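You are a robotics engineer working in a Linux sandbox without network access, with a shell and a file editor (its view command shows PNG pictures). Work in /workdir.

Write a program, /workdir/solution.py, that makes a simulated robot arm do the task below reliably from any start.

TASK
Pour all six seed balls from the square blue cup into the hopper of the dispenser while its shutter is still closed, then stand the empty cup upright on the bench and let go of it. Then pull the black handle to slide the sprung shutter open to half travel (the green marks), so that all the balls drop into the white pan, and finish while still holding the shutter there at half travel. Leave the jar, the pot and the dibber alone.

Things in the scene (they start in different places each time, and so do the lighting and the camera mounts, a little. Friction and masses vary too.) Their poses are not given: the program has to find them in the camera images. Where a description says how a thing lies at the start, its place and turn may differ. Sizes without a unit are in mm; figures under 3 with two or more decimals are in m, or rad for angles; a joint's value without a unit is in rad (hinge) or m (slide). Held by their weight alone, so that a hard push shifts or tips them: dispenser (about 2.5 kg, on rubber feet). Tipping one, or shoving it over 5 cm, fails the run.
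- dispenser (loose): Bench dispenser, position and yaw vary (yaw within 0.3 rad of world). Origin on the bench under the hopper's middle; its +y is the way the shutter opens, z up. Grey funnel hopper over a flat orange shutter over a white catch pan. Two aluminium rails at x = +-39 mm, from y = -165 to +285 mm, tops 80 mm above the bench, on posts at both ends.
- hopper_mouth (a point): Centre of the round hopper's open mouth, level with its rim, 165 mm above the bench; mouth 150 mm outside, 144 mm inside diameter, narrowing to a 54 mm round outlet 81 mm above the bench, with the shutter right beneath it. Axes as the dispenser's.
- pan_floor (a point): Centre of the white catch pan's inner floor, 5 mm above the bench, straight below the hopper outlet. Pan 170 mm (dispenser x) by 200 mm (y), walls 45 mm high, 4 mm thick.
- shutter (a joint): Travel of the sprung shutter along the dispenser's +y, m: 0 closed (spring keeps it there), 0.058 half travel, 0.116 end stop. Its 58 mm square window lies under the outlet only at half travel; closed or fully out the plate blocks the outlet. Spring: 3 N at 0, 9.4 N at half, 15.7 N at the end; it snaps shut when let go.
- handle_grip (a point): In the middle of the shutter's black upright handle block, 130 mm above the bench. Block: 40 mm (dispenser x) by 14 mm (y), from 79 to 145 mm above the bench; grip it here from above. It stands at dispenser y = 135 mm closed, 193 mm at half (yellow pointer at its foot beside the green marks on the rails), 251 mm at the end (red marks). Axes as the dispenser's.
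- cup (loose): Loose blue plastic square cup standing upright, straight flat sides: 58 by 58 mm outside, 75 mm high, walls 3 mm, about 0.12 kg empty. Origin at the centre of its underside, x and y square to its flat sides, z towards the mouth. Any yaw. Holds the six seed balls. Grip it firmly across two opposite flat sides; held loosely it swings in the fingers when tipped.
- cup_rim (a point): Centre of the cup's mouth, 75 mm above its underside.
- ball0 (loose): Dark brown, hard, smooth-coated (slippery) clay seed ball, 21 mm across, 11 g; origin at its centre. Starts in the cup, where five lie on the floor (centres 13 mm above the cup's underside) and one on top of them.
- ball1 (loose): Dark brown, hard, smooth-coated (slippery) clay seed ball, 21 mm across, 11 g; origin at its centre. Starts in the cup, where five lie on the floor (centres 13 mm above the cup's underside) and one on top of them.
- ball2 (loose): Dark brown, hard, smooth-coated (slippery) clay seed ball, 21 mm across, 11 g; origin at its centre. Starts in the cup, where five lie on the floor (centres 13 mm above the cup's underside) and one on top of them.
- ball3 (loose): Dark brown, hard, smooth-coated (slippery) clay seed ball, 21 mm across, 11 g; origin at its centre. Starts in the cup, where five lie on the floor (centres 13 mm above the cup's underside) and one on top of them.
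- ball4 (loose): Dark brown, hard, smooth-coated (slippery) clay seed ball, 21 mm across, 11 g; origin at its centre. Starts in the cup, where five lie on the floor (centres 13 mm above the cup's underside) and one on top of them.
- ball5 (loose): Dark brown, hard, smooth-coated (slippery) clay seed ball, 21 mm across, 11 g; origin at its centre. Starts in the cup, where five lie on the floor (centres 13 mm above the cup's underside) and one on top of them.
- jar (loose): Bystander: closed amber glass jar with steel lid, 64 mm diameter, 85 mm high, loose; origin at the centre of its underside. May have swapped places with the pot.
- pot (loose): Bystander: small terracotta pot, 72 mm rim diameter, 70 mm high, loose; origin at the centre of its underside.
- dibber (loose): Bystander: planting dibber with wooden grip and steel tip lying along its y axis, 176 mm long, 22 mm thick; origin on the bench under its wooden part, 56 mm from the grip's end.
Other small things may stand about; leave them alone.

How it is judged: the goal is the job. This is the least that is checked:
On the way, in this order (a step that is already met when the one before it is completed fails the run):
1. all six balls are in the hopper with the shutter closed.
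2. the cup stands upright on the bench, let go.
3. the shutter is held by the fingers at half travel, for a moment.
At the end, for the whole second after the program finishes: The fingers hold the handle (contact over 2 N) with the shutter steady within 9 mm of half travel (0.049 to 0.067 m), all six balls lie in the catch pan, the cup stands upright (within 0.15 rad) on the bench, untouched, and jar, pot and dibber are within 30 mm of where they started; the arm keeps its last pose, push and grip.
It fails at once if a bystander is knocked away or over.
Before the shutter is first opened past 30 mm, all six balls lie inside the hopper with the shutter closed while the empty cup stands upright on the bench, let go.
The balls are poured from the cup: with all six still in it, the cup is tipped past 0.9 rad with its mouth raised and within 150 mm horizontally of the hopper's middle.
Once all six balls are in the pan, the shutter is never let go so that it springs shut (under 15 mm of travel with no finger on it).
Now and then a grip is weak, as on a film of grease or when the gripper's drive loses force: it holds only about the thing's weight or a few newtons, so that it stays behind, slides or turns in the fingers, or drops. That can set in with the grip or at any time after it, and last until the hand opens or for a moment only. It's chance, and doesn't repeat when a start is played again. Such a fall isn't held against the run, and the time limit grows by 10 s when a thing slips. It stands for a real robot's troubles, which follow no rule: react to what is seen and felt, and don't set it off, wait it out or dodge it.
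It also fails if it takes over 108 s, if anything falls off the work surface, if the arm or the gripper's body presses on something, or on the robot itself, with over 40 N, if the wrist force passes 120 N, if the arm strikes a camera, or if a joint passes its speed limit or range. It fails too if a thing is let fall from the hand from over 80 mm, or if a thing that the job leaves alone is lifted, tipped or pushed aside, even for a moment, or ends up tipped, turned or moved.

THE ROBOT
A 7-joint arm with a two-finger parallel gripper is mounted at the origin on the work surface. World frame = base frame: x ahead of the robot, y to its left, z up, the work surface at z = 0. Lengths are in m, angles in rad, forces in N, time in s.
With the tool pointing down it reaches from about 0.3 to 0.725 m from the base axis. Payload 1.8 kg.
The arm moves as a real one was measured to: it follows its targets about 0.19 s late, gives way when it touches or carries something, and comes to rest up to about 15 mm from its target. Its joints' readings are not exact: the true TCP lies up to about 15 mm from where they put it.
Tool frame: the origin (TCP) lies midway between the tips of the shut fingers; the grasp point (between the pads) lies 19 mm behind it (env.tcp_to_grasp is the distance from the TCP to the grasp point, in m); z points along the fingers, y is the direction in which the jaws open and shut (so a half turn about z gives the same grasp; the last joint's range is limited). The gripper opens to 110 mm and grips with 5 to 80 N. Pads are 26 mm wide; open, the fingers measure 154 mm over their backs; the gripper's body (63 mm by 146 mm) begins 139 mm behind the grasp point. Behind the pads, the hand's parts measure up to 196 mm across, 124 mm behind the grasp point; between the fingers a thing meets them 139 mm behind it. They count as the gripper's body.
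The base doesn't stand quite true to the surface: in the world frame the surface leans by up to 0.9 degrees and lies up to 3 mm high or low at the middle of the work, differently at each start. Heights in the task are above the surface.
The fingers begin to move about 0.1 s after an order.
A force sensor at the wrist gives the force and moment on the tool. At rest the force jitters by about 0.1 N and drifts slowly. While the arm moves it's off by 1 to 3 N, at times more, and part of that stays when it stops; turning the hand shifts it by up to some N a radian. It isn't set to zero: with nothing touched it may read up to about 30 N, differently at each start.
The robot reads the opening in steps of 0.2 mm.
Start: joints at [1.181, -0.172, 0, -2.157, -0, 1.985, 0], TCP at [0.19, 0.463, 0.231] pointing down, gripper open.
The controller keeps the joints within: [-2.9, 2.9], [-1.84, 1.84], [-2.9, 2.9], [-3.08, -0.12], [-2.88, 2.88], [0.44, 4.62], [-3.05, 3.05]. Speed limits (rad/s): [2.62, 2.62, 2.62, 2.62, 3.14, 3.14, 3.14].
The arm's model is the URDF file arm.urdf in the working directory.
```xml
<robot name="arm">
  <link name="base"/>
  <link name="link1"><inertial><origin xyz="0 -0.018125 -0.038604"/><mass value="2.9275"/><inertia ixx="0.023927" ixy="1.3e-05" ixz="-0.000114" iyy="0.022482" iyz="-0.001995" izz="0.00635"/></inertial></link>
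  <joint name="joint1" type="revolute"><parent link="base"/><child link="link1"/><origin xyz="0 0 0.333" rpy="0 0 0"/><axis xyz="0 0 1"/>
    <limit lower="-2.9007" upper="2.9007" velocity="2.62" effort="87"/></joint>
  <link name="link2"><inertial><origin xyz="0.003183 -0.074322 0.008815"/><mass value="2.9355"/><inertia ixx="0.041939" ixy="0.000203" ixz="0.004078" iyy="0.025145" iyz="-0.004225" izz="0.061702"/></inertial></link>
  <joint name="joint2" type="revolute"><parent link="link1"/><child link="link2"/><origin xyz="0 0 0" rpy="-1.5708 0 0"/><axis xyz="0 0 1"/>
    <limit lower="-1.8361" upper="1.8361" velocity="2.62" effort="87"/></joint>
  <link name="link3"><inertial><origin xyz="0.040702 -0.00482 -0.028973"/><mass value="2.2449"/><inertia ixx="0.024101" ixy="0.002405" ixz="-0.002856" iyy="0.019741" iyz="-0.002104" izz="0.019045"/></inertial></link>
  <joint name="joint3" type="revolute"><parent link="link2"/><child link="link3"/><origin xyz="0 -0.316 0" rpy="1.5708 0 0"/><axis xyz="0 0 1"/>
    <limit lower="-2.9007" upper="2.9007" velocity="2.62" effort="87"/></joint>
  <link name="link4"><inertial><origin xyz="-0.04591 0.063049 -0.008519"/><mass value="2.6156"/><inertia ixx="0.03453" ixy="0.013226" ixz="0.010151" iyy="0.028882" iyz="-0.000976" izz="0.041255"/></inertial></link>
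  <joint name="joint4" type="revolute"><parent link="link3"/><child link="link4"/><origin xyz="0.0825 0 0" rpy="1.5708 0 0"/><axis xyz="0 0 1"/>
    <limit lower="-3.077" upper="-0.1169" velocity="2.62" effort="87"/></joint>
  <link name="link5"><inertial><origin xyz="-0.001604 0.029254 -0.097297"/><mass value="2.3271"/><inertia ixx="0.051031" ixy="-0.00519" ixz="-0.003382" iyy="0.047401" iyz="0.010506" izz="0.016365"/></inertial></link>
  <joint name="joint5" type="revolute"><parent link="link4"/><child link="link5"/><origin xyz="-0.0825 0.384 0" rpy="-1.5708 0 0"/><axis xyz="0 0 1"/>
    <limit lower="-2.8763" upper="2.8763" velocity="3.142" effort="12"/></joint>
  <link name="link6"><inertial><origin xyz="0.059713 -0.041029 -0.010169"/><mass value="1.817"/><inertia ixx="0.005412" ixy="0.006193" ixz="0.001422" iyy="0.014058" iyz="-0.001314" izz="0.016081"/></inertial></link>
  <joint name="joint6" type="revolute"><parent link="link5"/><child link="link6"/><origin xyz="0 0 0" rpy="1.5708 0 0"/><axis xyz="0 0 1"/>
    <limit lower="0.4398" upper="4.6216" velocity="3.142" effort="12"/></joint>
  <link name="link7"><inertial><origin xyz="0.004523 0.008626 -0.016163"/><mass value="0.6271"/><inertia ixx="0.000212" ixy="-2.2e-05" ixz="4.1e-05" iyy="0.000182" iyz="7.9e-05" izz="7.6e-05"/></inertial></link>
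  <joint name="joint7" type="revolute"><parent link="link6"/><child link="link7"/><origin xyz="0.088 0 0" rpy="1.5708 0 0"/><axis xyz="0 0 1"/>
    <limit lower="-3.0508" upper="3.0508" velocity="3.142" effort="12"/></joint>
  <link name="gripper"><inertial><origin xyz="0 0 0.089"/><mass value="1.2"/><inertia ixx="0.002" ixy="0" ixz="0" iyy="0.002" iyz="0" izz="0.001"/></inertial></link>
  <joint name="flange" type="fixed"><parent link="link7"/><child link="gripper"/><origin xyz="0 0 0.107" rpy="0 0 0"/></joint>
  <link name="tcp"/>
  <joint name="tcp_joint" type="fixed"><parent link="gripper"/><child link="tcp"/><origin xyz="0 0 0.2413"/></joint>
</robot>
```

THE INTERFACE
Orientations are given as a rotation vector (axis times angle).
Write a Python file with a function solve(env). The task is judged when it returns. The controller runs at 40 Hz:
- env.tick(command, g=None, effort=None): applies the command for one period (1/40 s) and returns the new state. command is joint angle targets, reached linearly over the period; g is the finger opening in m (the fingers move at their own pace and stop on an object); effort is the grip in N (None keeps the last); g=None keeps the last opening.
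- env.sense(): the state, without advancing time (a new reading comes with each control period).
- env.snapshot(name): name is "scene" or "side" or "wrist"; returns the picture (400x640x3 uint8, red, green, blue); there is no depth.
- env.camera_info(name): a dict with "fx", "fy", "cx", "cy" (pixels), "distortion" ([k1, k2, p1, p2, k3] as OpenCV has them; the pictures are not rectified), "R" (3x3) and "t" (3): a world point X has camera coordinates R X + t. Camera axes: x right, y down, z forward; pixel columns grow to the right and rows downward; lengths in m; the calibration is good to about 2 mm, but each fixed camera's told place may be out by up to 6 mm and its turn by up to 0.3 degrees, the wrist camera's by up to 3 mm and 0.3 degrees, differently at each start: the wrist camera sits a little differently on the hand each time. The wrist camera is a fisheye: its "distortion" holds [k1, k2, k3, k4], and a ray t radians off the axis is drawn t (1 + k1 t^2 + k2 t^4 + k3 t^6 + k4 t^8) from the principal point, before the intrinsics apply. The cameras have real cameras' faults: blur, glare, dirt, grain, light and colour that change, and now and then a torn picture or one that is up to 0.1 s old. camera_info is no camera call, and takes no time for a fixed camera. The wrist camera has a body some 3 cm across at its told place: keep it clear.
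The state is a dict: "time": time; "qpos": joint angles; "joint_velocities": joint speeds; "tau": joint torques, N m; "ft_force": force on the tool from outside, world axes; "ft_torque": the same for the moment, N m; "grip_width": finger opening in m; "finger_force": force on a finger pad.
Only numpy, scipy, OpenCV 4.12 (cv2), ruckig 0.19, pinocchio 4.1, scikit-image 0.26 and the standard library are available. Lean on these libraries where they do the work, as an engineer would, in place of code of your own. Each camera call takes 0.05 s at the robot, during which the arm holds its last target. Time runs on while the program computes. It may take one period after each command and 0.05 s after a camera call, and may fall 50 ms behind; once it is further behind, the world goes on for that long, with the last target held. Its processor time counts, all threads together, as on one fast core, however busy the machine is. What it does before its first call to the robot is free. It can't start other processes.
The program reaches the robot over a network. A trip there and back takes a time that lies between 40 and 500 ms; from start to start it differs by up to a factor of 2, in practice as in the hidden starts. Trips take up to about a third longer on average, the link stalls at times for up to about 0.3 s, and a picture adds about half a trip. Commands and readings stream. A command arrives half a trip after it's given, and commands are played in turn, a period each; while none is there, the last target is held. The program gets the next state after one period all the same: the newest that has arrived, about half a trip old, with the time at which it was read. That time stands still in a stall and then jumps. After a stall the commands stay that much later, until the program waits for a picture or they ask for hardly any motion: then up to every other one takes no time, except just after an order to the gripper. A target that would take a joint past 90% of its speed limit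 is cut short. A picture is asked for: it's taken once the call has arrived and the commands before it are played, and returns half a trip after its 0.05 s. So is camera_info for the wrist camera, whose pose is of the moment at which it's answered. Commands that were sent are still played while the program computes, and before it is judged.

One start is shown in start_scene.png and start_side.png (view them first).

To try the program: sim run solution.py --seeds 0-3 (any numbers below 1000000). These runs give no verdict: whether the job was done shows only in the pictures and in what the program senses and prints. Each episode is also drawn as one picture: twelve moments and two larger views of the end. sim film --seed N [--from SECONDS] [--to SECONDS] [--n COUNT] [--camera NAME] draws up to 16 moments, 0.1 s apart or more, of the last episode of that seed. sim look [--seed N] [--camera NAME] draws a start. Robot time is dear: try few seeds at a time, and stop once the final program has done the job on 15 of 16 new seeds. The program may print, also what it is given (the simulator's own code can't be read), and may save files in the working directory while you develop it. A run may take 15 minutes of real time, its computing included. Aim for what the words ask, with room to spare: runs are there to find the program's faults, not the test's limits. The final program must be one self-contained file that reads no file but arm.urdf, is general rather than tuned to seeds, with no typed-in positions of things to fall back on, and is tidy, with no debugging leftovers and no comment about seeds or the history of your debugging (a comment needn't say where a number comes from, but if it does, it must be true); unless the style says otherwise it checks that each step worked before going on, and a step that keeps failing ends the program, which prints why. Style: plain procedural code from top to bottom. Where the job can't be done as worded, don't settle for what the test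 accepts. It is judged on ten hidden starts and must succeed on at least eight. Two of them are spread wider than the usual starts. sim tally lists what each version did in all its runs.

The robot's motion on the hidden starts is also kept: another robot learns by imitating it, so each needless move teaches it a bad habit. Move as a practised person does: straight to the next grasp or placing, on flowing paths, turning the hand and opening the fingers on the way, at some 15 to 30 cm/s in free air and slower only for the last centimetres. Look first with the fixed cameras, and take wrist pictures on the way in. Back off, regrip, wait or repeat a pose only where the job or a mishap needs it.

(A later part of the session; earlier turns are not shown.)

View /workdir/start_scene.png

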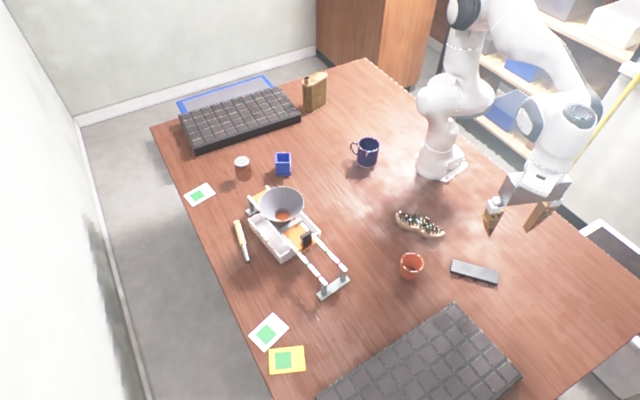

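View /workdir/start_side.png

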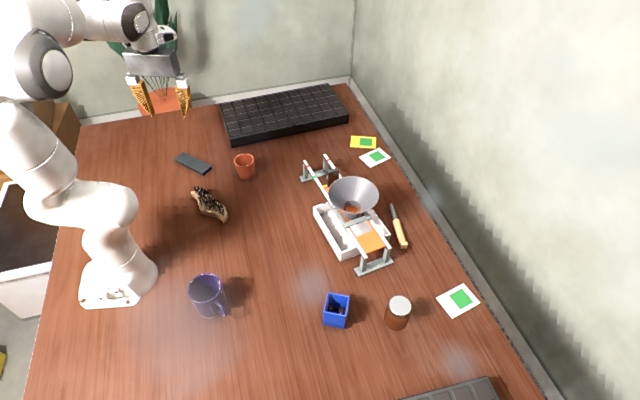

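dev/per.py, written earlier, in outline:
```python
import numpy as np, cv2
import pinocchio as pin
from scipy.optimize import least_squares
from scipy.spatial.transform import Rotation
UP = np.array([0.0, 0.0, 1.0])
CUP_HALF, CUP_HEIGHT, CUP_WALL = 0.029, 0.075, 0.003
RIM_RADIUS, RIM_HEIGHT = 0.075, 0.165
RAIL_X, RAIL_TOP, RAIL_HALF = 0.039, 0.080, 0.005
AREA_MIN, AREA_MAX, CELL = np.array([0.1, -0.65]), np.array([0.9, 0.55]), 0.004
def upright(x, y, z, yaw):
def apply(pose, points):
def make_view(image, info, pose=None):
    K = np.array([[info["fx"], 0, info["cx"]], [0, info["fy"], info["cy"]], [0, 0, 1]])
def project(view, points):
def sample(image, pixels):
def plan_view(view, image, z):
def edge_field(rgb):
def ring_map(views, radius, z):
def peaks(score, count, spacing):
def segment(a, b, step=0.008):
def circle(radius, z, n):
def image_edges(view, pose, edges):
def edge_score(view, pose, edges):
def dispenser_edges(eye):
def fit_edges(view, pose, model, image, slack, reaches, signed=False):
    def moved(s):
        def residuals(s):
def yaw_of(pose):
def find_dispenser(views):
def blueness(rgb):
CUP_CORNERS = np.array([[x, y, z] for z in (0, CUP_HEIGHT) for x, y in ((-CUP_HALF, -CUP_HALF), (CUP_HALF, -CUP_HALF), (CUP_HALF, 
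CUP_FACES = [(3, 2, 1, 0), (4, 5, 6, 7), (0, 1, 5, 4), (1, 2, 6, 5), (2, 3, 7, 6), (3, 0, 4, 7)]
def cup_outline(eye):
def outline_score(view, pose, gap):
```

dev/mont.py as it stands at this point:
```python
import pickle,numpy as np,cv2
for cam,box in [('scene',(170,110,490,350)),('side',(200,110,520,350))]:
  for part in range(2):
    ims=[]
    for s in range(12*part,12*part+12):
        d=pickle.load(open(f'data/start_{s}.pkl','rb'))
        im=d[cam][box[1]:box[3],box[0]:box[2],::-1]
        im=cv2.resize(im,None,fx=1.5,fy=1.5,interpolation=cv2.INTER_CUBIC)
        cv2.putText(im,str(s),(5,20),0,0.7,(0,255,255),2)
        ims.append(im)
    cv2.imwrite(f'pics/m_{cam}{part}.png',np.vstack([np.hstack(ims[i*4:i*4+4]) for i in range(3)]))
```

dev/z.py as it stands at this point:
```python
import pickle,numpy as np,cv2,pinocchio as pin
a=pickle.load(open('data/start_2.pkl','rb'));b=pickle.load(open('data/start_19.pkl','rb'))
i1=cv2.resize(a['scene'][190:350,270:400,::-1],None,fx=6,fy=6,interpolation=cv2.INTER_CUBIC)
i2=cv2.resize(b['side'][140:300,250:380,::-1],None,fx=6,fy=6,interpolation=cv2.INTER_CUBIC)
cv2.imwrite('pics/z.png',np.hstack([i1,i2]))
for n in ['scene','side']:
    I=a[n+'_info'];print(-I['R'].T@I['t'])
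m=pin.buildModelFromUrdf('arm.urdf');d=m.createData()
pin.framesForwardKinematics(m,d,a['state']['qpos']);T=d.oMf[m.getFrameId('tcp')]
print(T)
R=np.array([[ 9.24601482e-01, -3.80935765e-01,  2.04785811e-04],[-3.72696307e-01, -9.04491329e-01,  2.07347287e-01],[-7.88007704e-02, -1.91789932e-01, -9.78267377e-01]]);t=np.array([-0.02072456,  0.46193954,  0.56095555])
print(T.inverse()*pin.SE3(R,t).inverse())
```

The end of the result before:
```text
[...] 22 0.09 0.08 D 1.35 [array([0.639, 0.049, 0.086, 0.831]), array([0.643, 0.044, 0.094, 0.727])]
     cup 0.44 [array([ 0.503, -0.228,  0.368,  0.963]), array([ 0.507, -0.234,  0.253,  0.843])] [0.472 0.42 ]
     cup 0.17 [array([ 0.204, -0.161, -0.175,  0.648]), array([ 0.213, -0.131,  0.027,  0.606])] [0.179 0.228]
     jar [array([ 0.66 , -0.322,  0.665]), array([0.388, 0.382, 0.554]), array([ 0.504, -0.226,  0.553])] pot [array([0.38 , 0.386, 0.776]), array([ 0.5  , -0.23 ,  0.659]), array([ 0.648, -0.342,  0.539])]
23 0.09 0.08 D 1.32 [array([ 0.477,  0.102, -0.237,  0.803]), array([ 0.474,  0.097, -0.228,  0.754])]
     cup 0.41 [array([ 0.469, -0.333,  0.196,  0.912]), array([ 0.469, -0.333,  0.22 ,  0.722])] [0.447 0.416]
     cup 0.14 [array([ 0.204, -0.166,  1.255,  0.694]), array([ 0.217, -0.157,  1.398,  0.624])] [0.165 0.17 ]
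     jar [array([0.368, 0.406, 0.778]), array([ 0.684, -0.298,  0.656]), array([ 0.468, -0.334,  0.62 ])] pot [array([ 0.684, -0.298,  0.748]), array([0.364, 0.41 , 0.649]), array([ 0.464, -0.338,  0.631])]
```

```bash
cd /workdir; cat > dev/t2.py <<'E'
import sys,pickle,time; sys.path.insert(0,'dev')
from per import *
tiles=[]
for s in range(24):
    d=pickle.load(open(f'data/start_{s}.pkl','rb'))
    views=[make_view(d[n],d[n+'_info']) for n in('scene','side')]
    cups=find_cup(views)
    row=[]
    for v,(p,q) in zip(views,cups[0][1]):
        c=project(v,apply(cups[0][1][0][0],np.array([[0,0,0.037]])))[0]
        S=3;H=26
        M=np.array([[S,0,(H-c[0])*S],[0,S,(H-c[1])*S]])
        for im in (v['rgb'][...,::-1],cv2.cvtColor((v['blue']+0.5)*190,cv2.COLOR_GRAY2BGR)):
            t=np.clip(cv2.warpAffine(np.ascontiguousarray(im),M,(2*H*S,2*H*S),flags=cv2.INTER_CUBIC),0,255).astype(np.uint8)
            if len(row)%2:
              for px in project(v,apply(p,cup_outline(p.actInv(v['eye']))[:,:3])): cv2.circle(t,tuple(np.round(M@np.r_[px,1]).astype(int)),0,(0,0,255),-1)
            row.append(t)
    cv2.putText(row[0],str(s),(2,14),0,0.5,(0,255,255),1)
    tiles.append(np.hstack(row))
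cv2.imwrite('pics/z.png',np.vstack([np.hstack(tiles[i*3:i*3+3]) for i in range(8)]))
E
python dev/t2.py
```

View /workdir/pics/z.png

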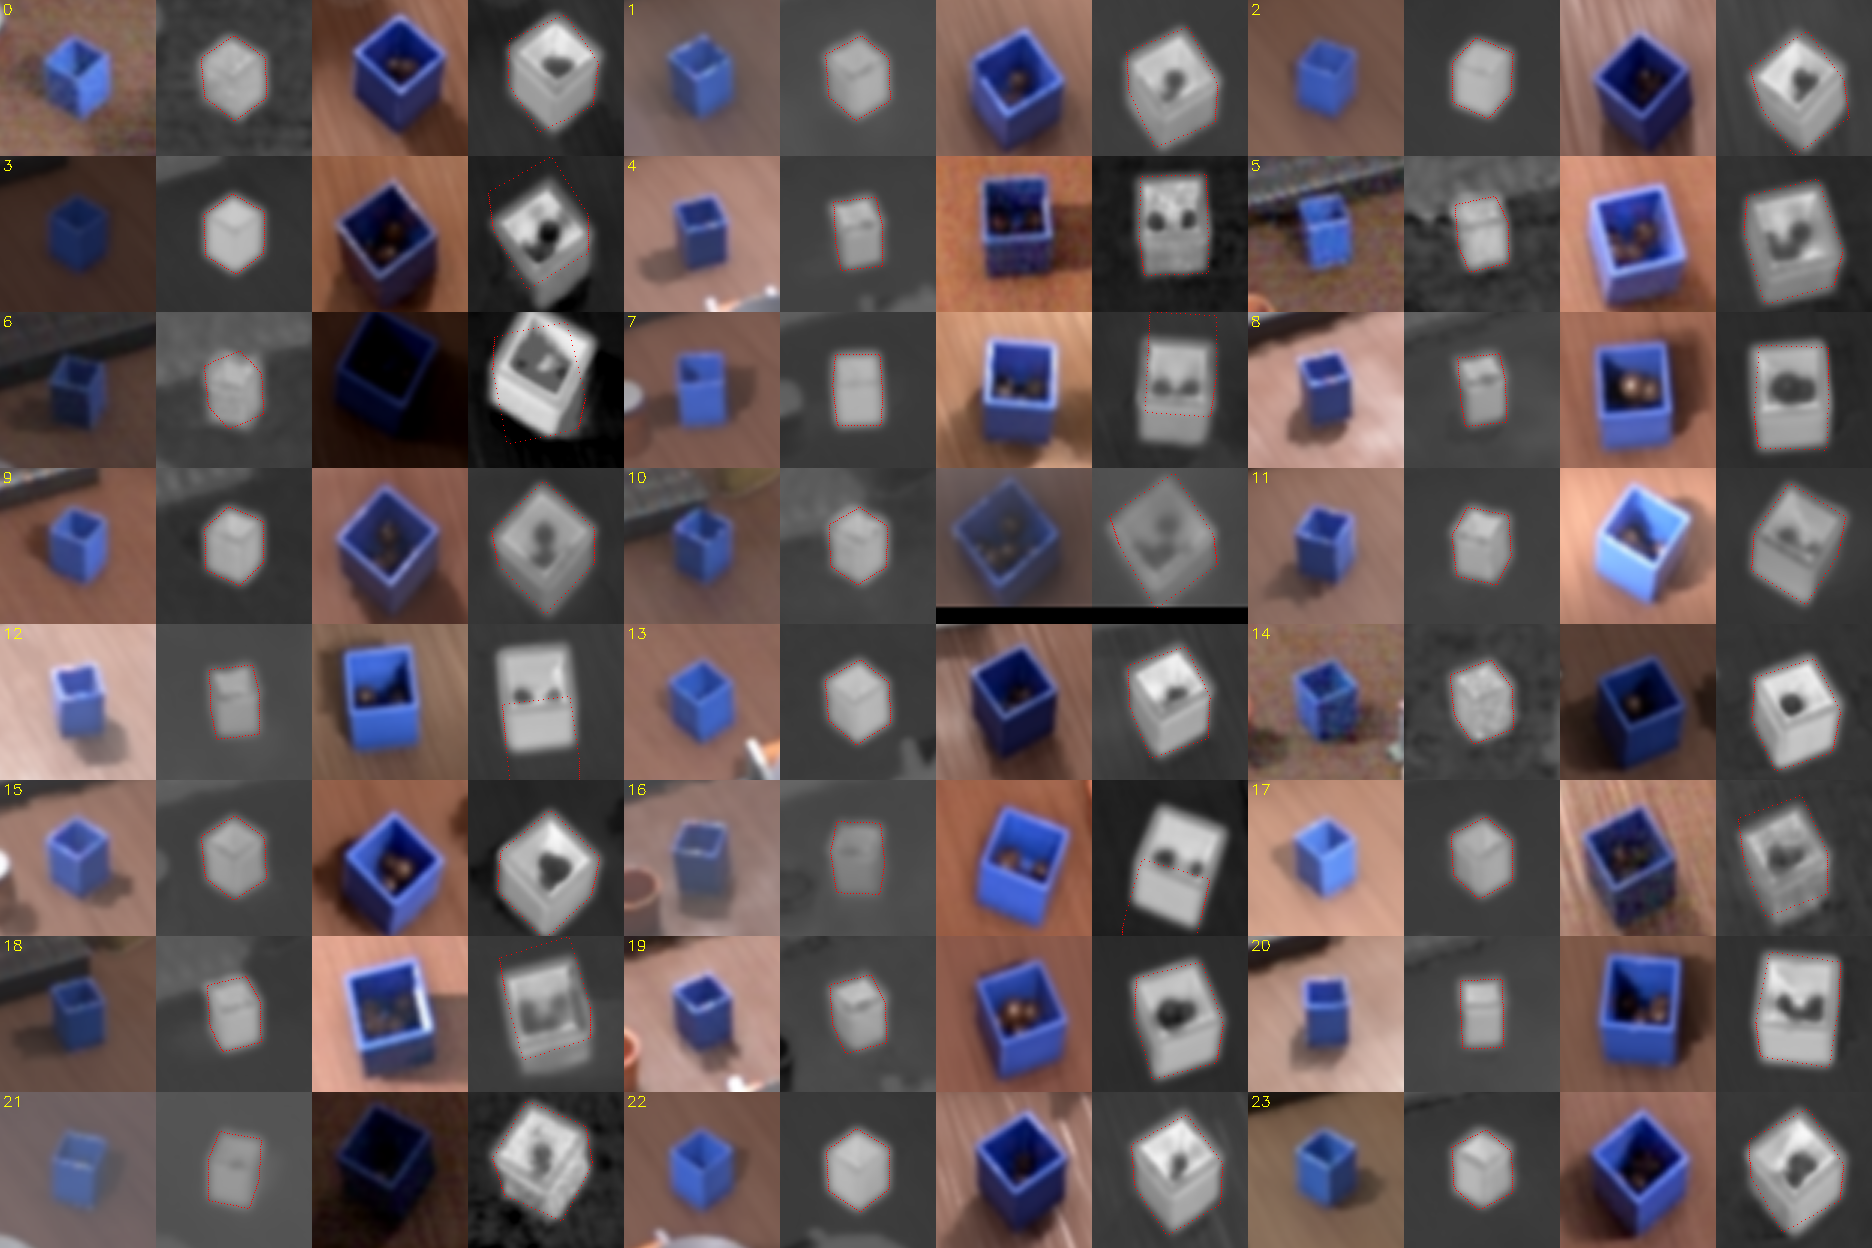

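```bash
cd /workdir; cat > dev/kin.py <<'E'
import numpy as np, pinocchio as pin
np.set_printoptions(precision=2,suppress=True,linewidth=200)
M=pin.buildModelFromUrdf('arm.urdf');D=M.createData();F=M.getFrameId('tcp')
REST=np.array([0,0.2,0,-2.0,0,2.2,0]);PULL=np.array([0,0,1,0,0,0,0.])
def fk(q):
    pin.framesForwardKinematics(M,D,q);return D.oMf[F].copy()
def ik(T,q,g):
    for i in range(3):
        e=pin.log6(fk(q).actInv(T)).vector
        J=pin.computeFrameJacobian(M,D,q,F)
        n=g*PULL*(REST-q) if i==0 else np.zeros(7)
        q=q+n+J.T@np.linalg.solve(J@J.T+1e-4*np.eye(6),e-J@n)
    return q
def up(x,y,z,yaw): return pin.SE3(pin.rpy.rpyToMatrix(0,0,yaw),np.array([x,y,z],float))
def ry(a): return pin.SE3(pin.rpy.rpyToMatrix(0,a,0),np.zeros(3))
def tr(x,y,z): return up(x,y,z,0)
def go(q,T,g,n=40):
    A=fk(q);qs=[]
    for s in np.linspace(0,1,n):
        P=pin.SE3(A.rotation@pin.exp3(s*pin.log3(A.rotation.T@T.rotation)),A.translation*(1-s)+s*T.translation)
        q=ik(P,q,g);qs.append(q)
    return np.array(qs),np.linalg.norm(fk(q).translation-T.translation)
phi=np.radians(40)
G=tr(0,0,.04)*ry(-phi)*pin.SE3(np.diag([1.,-1,-1]),np.zeros(3))*tr(0,0,.019)
q0=np.array([1.181,-0.172,0,-2.157,0,1.985,0])
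for g in (0,0.1):
  print('g',g)
  for cup in [(0.36,-0.25),(0.38,-0.44),(0.6,-0.23),(0.56,-0.45)]:
    for h in (-30,0,30,60,90,120):
        qs,e=go(q0,up(*cup,0,np.radians(h))*G,g)
        print(cup,h,qs[-1],'%.3f'%e)
  for hop in [(0.42,-0.04),(0.44,0.18),(0.66,-0.02),(0.66,0.18)]:
    for h in (70,90,110,130):
        q=go(q0,up(0.5,-0.3,0,0.7)*G,g)[0][-1]
        az=np.arctan2(hop[1],hop[0])
        L=[]
        for th in (30,60,90,120):
            qs,e=go(q,up(*hop,0.19,az+np.radians(h))*tr(-0.01,0,0)*ry(np.radians(th))*tr(-0.029,0,-0.075)*G,g);q=qs[-1];L.append(q)
        print(hop,h,L[0],L[-1],'%.3f'%e,np.abs(np.diff(L,axis=0)).sum(0))
E
python dev/kin.py
```

```text
g 0
(0.36, -0.25) -30 [-0.91  0.19  0.19 -3.11 -0.14  3.99 -0.09] 0.000
(0.36, -0.25) 0 [ 0.6  -0.61 -1.8  -3.01 -0.34  3.39 -0.97] 0.000
(0.36, -0.25) 30 [ 0.54 -0.91 -1.8  -2.71 -0.52  2.71 -1.32] 0.000
(0.36, -0.25) 60 [ 0.78 -1.04 -1.82 -2.35 -0.49  2.21 -1.67] 0.000
(0.36, -0.25) 90 [ 1.12 -1.05 -1.9  -2.02 -0.47  1.83 -2.02] 0.000
(0.36, -0.25) 120 [ 1.46 -1.02 -2.   -1.77 -0.53  1.55 -2.38] 0.000
(0.38, -0.44) -30 [ 1.26 -0.46 -2.33 -2.68 -0.24  3.58 -0.45] 0.000
(0.38, -0.44) 0 [ 0.72 -0.93 -1.98 -2.43 -0.69  2.94 -0.83] 0.000
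(0.38, -0.44) 30 [ 0.78 -1.2  -1.87 -2.07 -0.61  2.31 -1.35] 0.000
(0.38, -0.44) 60 [ 1.09 -1.26 -1.9  -1.62 -0.54  1.81 -1.79] 0.000
(0.38, -0.44) 90 [ 1.51 -1.3  -2.01 -1.09 -0.57  1.37 -2.24] 0.000
(0.38, -0.44) 120 [ 2.04 -1.42 -2.22 -0.4  -0.71  0.99 -2.84] 0.003
(0.6, -0.23) -30 [-0.54  0.35  0.11 -2.18 -2.36  3.02  2.4 ] 0.000
(0.6, -0.23) 0 [ 1.81 -0.57 -2.32 -2.48 -0.09  3.46 -0.62] 0.000
(0.6, -0.23) 30 [ 1.47 -0.85 -2.06 -2.25 -0.17  2.91 -1.21] 0.000
(0.6, -0.23) 60 [ 1.6  -0.98 -2.11 -1.84 -0.15  2.32 -1.65] 0.000
(0.6, -0.23) 90 [ 1.95 -1.13 -2.24 -1.26 -0.2   1.74 -2.02] 0.000
(0.6, -0.23) 120 [ 2.16 -0.98 -2.5  -1.32 -0.15  1.55 -2.4 ] 0.099
(0.56, -0.45) -30 [ 2.01 -0.56 -2.67 -2.26  0.19  3.46 -0.49] 0.000
(0.56, -0.45) 0 [ 1.38 -0.87 -2.2  -2.09 -0.35  3.03 -0.81] 0.000
(0.56, -0.45) 30 [ 1.35 -1.13 -2.06 -1.7  -0.35  2.41 -1.35] 0.000
(0.56, -0.45) 60 [ 1.71 -1.32 -2.11 -0.98 -0.33  1.74 -1.81] 0.000
(0.56, -0.45) 90 [ 2.   -1.26 -2.39 -0.74 -0.21  1.37 -2.23] 0.080
(0.56, -0.45) 120 [ 3.91  1.75 -2.36 -1.72 -1.08  0.75 -2.38] 1.017
(0.42, -0.04) 70 [ 0.65 -0.69 -0.94 -2.59 -0.44  2.14 -1.07] [ 0.87  0.54 -0.49 -1.87 -0.63  1.25 -0.66] 0.000 [0.23 1.23 0.45 0.72 0.19 0.89 0.41]
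(0.42, -0.04) 90 [ 0.85 -0.67 -1.1  -2.46 -0.47  2.06 -1.38] [ 1.    0.32 -0.46 -2.19 -0.87  1.43 -0.6 ] 0.000 [0.21 0.99 0.64 0.27 0.39 0.63 0.78]
(0.42, -0.04) 110 [ 1.06 -0.68 -1.24 -2.34 -0.52  1.97 -1.67] [ 1.02  0.07 -0.39 -2.51 -1.14  1.54 -0.53] 0.000 [0.3  0.75 0.85 0.3  0.63 0.45 1.14]
(0.42, -0.04) 130 [ 1.26 -0.72 -1.35 -2.24 -0.58  1.87 -1.93] [ 0.98 -0.21 -0.32 -2.82 -1.47  1.64 -0.51] 0.000 [0.48 0.51 1.02 0.58 0.89 0.55 1.42]
(0.44, 0.18) 70 [ 1.3  -0.51 -1.07 -2.44 -0.34  2.19 -1.13] [ 1.44  0.74 -0.69 -1.68 -0.56  1.3  -0.82] 0.000 [0.14 1.25 0.38 0.76 0.22 0.89 0.36]
(0.44, 0.18) 90 [ 1.55 -0.54 -1.28 -2.31 -0.4   2.09 -1.43] [ 1.64  0.49 -0.72 -2.06 -0.81  1.54 -0.73] 0.000 [0.21 1.03 0.56 0.25 0.41 0.55 0.7 ]
(0.44, 0.18) 110 [ 1.79 -0.61 -1.45 -2.18 -0.49  1.97 -1.7 ] [ 1.68  0.2  -0.65 -2.39 -1.16  1.65 -0.61] 0.000 [0.33 0.81 0.79 0.3  0.68 0.44 1.09]
(0.44, 0.18) 130 [ 1.98 -0.7  -1.53 -2.06 -0.58  1.85 -1.95] [ 1.59 -0.1  -0.57 -2.7  -1.56  1.7  -0.53] 0.000 [0.58 0.6  0.97 0.64 0.98 0.6  1.41]
(0.66, -0.02) 70 [ 1.95 -0.63 -1.93 -1.78 -0.47  2.04 -1.05] [ 3.49 -1.65 -4.24  0.11 -0.17  0.77 -1.37] 0.061 [1.54 1.03 2.3  1.89 1.65 1.27 0.79]
(0.66, -0.02) 90 [ 2.06 -0.76 -1.95 -1.59 -0.55  1.88 -1.37] [ 3.2  -0.93 -2.56 -1.29 -1.53  1.05 -0.85] 0.000 [1.14 0.49 0.61 0.3  0.98 0.83 0.51]
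(0.66, -0.02) 110 [ 2.2  -0.88 -1.97 -1.38 -0.63  1.72 -1.7 ] [ 2.95 -0.68 -2.38 -1.82 -1.68  1.29 -0.77] 0.000 [0.75 0.54 0.42 0.44 1.05 0.72 0.92]
(0.66, -0.02) 130 [ 2.35 -0.98 -1.98 -1.16 -0.71  1.57 -2.03] [ 2.63 -0.48 -2.19 -2.2  -1.91  1.58 -0.73] 0.000 [0.68 0.72 0.34 1.04 1.2  0.99 1.3 ]
(0.66, 0.18) 70 [ 2.34 -0.69 -1.98 -1.67 -0.51  2.   -1.04] [ 3.57 -1.75 -4.32  0.52 -0.09  0.6  -1.39] 0.140 [1.23 1.06 2.34 2.19 1.79 1.4  0.75]
(0.66, 0.18) 90 [ 2.45 -0.83 -1.98 -1.46 -0.59  1.83 -1.37] [ 3.54 -1.   -2.61 -1.15 -1.56  1.07 -0.92] 0.000 [1.1  0.47 0.62 0.32 0.97 0.76 0.44]
(0.66, 0.18) 110 [ 2.59 -0.95 -1.99 -1.23 -0.66  1.66 -1.71] [ 3.28 -0.72 -2.43 -1.73 -1.7   1.31 -0.81] 0.000 [0.69 0.52 0.43 0.5  1.04 0.67 0.9 ]
(0.66, 0.18) 130 [ 2.77 -1.05 -2.01 -0.95 -0.75  1.5  -2.07] [ 2.98 -0.52 -2.24 -2.13 -1.94  1.59 -0.76] 0.000 [0.68 0.69 0.33 1.17 1.19 0.98 1.31]
g 0.1
(0.36, -0.25) -30 [-0.79  0.19  0.07 -3.11 -0.16  3.99 -0.06] 0.000
(0.36, -0.25) 0 [ 0.58 -0.67 -1.67 -3.02  0.08  3.39 -1.3 ] 0.000
(0.36, -0.25) 30 [ 0.6  -0.63 -1.7  -2.73  0.21  2.76 -1.83] 0.000
(0.36, -0.25) 60 [ 0.95 -0.64 -1.96 -2.38  0.04  2.3  -2.06] 0.000
(0.36, -0.25) 90 [ 1.23 -0.83 -2.04 -2.03 -0.25  1.9  -2.19] 0.000
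(0.36, -0.25) 120 [-0.15  0.69 -0.69 -1.77  0.52  1.56 -3.17] 0.000
(0.38, -0.44) -30 [ 1.12 -0.54 -2.12 -2.68  0.1   3.57 -0.78] 0.000
(0.38, -0.44) 0 [ 0.82 -0.73 -1.97 -2.48  0.06  3.01 -1.39] 0.000
(0.38, -0.44) 30 [ 0.91 -0.91 -2.02 -2.1  -0.17  2.42 -1.64] 0.000
(0.38, -0.44) 60 [ 1.13 -1.16 -1.99 -1.63 -0.42  1.85 -1.86] 0.000
(0.38, -0.44) 90 [ 1.48 -1.36 -1.91 -1.09 -0.66  1.34 -2.2 ] 0.000
(0.38, -0.44) 120 [ 1.97 -1.46 -1.94 -0.46 -0.96  0.97 -2.78] 0.005
(0.6, -0.23) -30 [-0.65  0.36  0.22 -2.19 -2.31  2.99  2.33] 0.000
(0.6, -0.23) 0 [ 1.74 -0.62 -2.16 -2.47  0.3   3.46 -0.99] 0.000
(0.6, -0.23) 30 [ 1.56 -0.73 -2.11 -2.25  0.24  2.9  -1.51] 0.000
(0.6, -0.23) 60 [-0.08  0.73 -0.69 -1.75  1.2   1.82 -2.38] 0.000
(0.6, -0.23) 90 [-0.36  0.95 -0.42 -1.21  0.85  1.53 -2.5 ] 0.000
(0.6, -0.23) 120 [-0.57  1.57 -0.09  0.03  0.47  0.95 -2.53] 0.046
(0.56, -0.45) -30 [ 1.89 -0.62 -2.47 -2.21  0.61  3.48 -0.93] 0.000
(0.56, -0.45) 0 [ 1.47 -0.78 -2.24 -2.11  0.09  3.05 -1.15] 0.000
(0.56, -0.45) 30 [ 1.4  -1.06 -2.12 -1.71 -0.21  2.43 -1.42] 0.000
(0.56, -0.45) 60 [ 1.67 -1.41 -1.95 -0.97 -0.51  1.7  -1.74] 0.000
(0.56, -0.45) 90 [ 2.02 -1.43 -2.08 -0.46 -0.52  1.23 -2.23] 0.066
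(0.56, -0.45) 120 [ 0.7   1.35 -0.31 -1.08  1.72  1.43 -3.67] 1.083
(0.42, -0.04) 70 [ 0.25 -0.48 -0.57 -2.61 -0.1   2.22 -1.33] [ 0.43  0.49  0.01 -1.85 -0.76  1.13 -0.53] 0.000 [0.79 0.98 0.72 0.76 0.66 1.09 0.81]
(0.42, -0.04) 90 [ 0.64 -0.49 -0.93 -2.48 -0.25  2.13 -1.55] [ 0.51  0.29  0.04 -2.18 -0.95  1.33 -0.53] 0.000 [1.13 0.78 1.11 0.32 0.69 0.8  1.02]
(0.42, -0.04) 110 [ 1.09 -0.74 -1.26 -2.34 -0.58  1.94 -1.62] [ 0.54  0.06  0.09 -2.51 -1.16  1.51 -0.52] 0.000 [1.21 0.81 1.42 0.35 0.68 0.92 1.1 ]
(0.42, -0.04) 130 [ 1.37 -1.05 -1.33 -2.2  -0.84  1.67 -1.74] [ 0.54 -0.2   0.11 -2.82 -1.43  1.72 -0.52] 0.000 [1.03 0.85 1.44 0.62 0.59 0.92 1.22]
(0.44, 0.18) 70 [ 0.69 -0.28 -0.5  -2.45  0.05  2.24 -1.43] [ 0.89  0.62 -0.01 -1.65 -0.82  1.1  -0.61] 0.000 [0.71 0.9  0.6  0.81 0.87 1.14 0.82]
(0.44, 0.18) 90 [ 1.14 -0.23 -0.93 -2.32 -0.01  2.16 -1.73] [ 0.96  0.39  0.02 -2.03 -1.    1.33 -0.6 ] 0.000 [1.11 0.62 1.06 0.3  0.99 0.83 1.13]
(0.44, 0.18) 110 [ 1.78 -0.59 -1.45 -2.18 -0.46  1.98 -1.71] [ 0.98  0.16  0.06 -2.38 -1.23  1.54 -0.57] 0.000 [1.36 0.75 1.52 0.34 0.77 0.88 1.14]
(0.44, 0.18) 130 [ 2.01 -0.94 -1.46 -2.03 -0.78  1.72 -1.81] [ 1.37 -0.09 -0.35 -2.7  -1.55  1.73 -0.53] 0.000 [0.71 1.47 1.12 0.67 1.02 0.58 1.27]
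(0.66, -0.02) 70 [ 1.85 -1.16 -1.53 -1.72 -1.03  1.72 -0.76] [ 3.18 -1.82 -1.09 -0.77 -3.43  0.49 -1.48] 0.038 [1.33 0.71 1.15 0.96 2.39 1.24 0.72]
(0.66, -0.02) 90 [ 2.   -1.38 -1.4  -1.53 -1.22  1.47 -1.1 ] [ 3.37 -2.37 -0.35 -1.29 -4.56  0.93 -2.  ] 0.000 [1.37 0.99 1.13 0.39 3.34 1.34 0.9 ]
(0.66, -0.02) 110 [ 2.18 -1.5  -1.26 -1.32 -1.4   1.27 -1.47] [ 3.41 -2.73 -0.23 -1.82 -4.59  1.28 -2.19] 0.000 [1.23 1.23 1.11 0.63 3.2  1.23 0.72]
(0.66, -0.02) 130 [ 2.36 -1.55 -1.15 -1.11 -1.57  1.13 -1.86] [ 3.43 -3.02 -0.13 -2.2  -4.4   1.62 -2.35] 0.000 [1.07 1.47 1.02 1.08 2.83 1.31 0.66]
(0.66, 0.18) 70 [ 2.23 -1.1  -1.61 -1.63 -0.98  1.75 -0.81] [ 3.24 -2.13 -1.05 -1.4  -3.67  0.24 -1.65] 0.153 [1.51 1.06 1.49 1.52 2.69 1.51 0.84]
(0.66, 0.18) 90 [ 2.37 -1.31 -1.47 -1.41 -1.17  1.51 -1.15] [ 3.72 -2.29 -0.27 -1.15 -4.55  0.97 -1.94] 0.000 [1.35 0.98 1.2  0.41 3.38 1.24 0.78]
(0.66, 0.18) 110 [ 2.55 -1.43 -1.34 -1.18 -1.35  1.31 -1.53] [ 3.72 -2.68 -0.2  -1.73 -4.58  1.3  -2.16] 0.000 [1.17 1.24 1.14 0.66 3.22 1.19 0.63]
(0.66, 0.18) 130 [ 2.76 -1.47 -1.23 -0.91 -1.53  1.17 -1.95] [ 3.72 -2.96 -0.12 -2.12 -4.39  1.64 -2.33] 0.000 [0.96 1.49 1.11 1.21 2.85 1.27 0.57]
```

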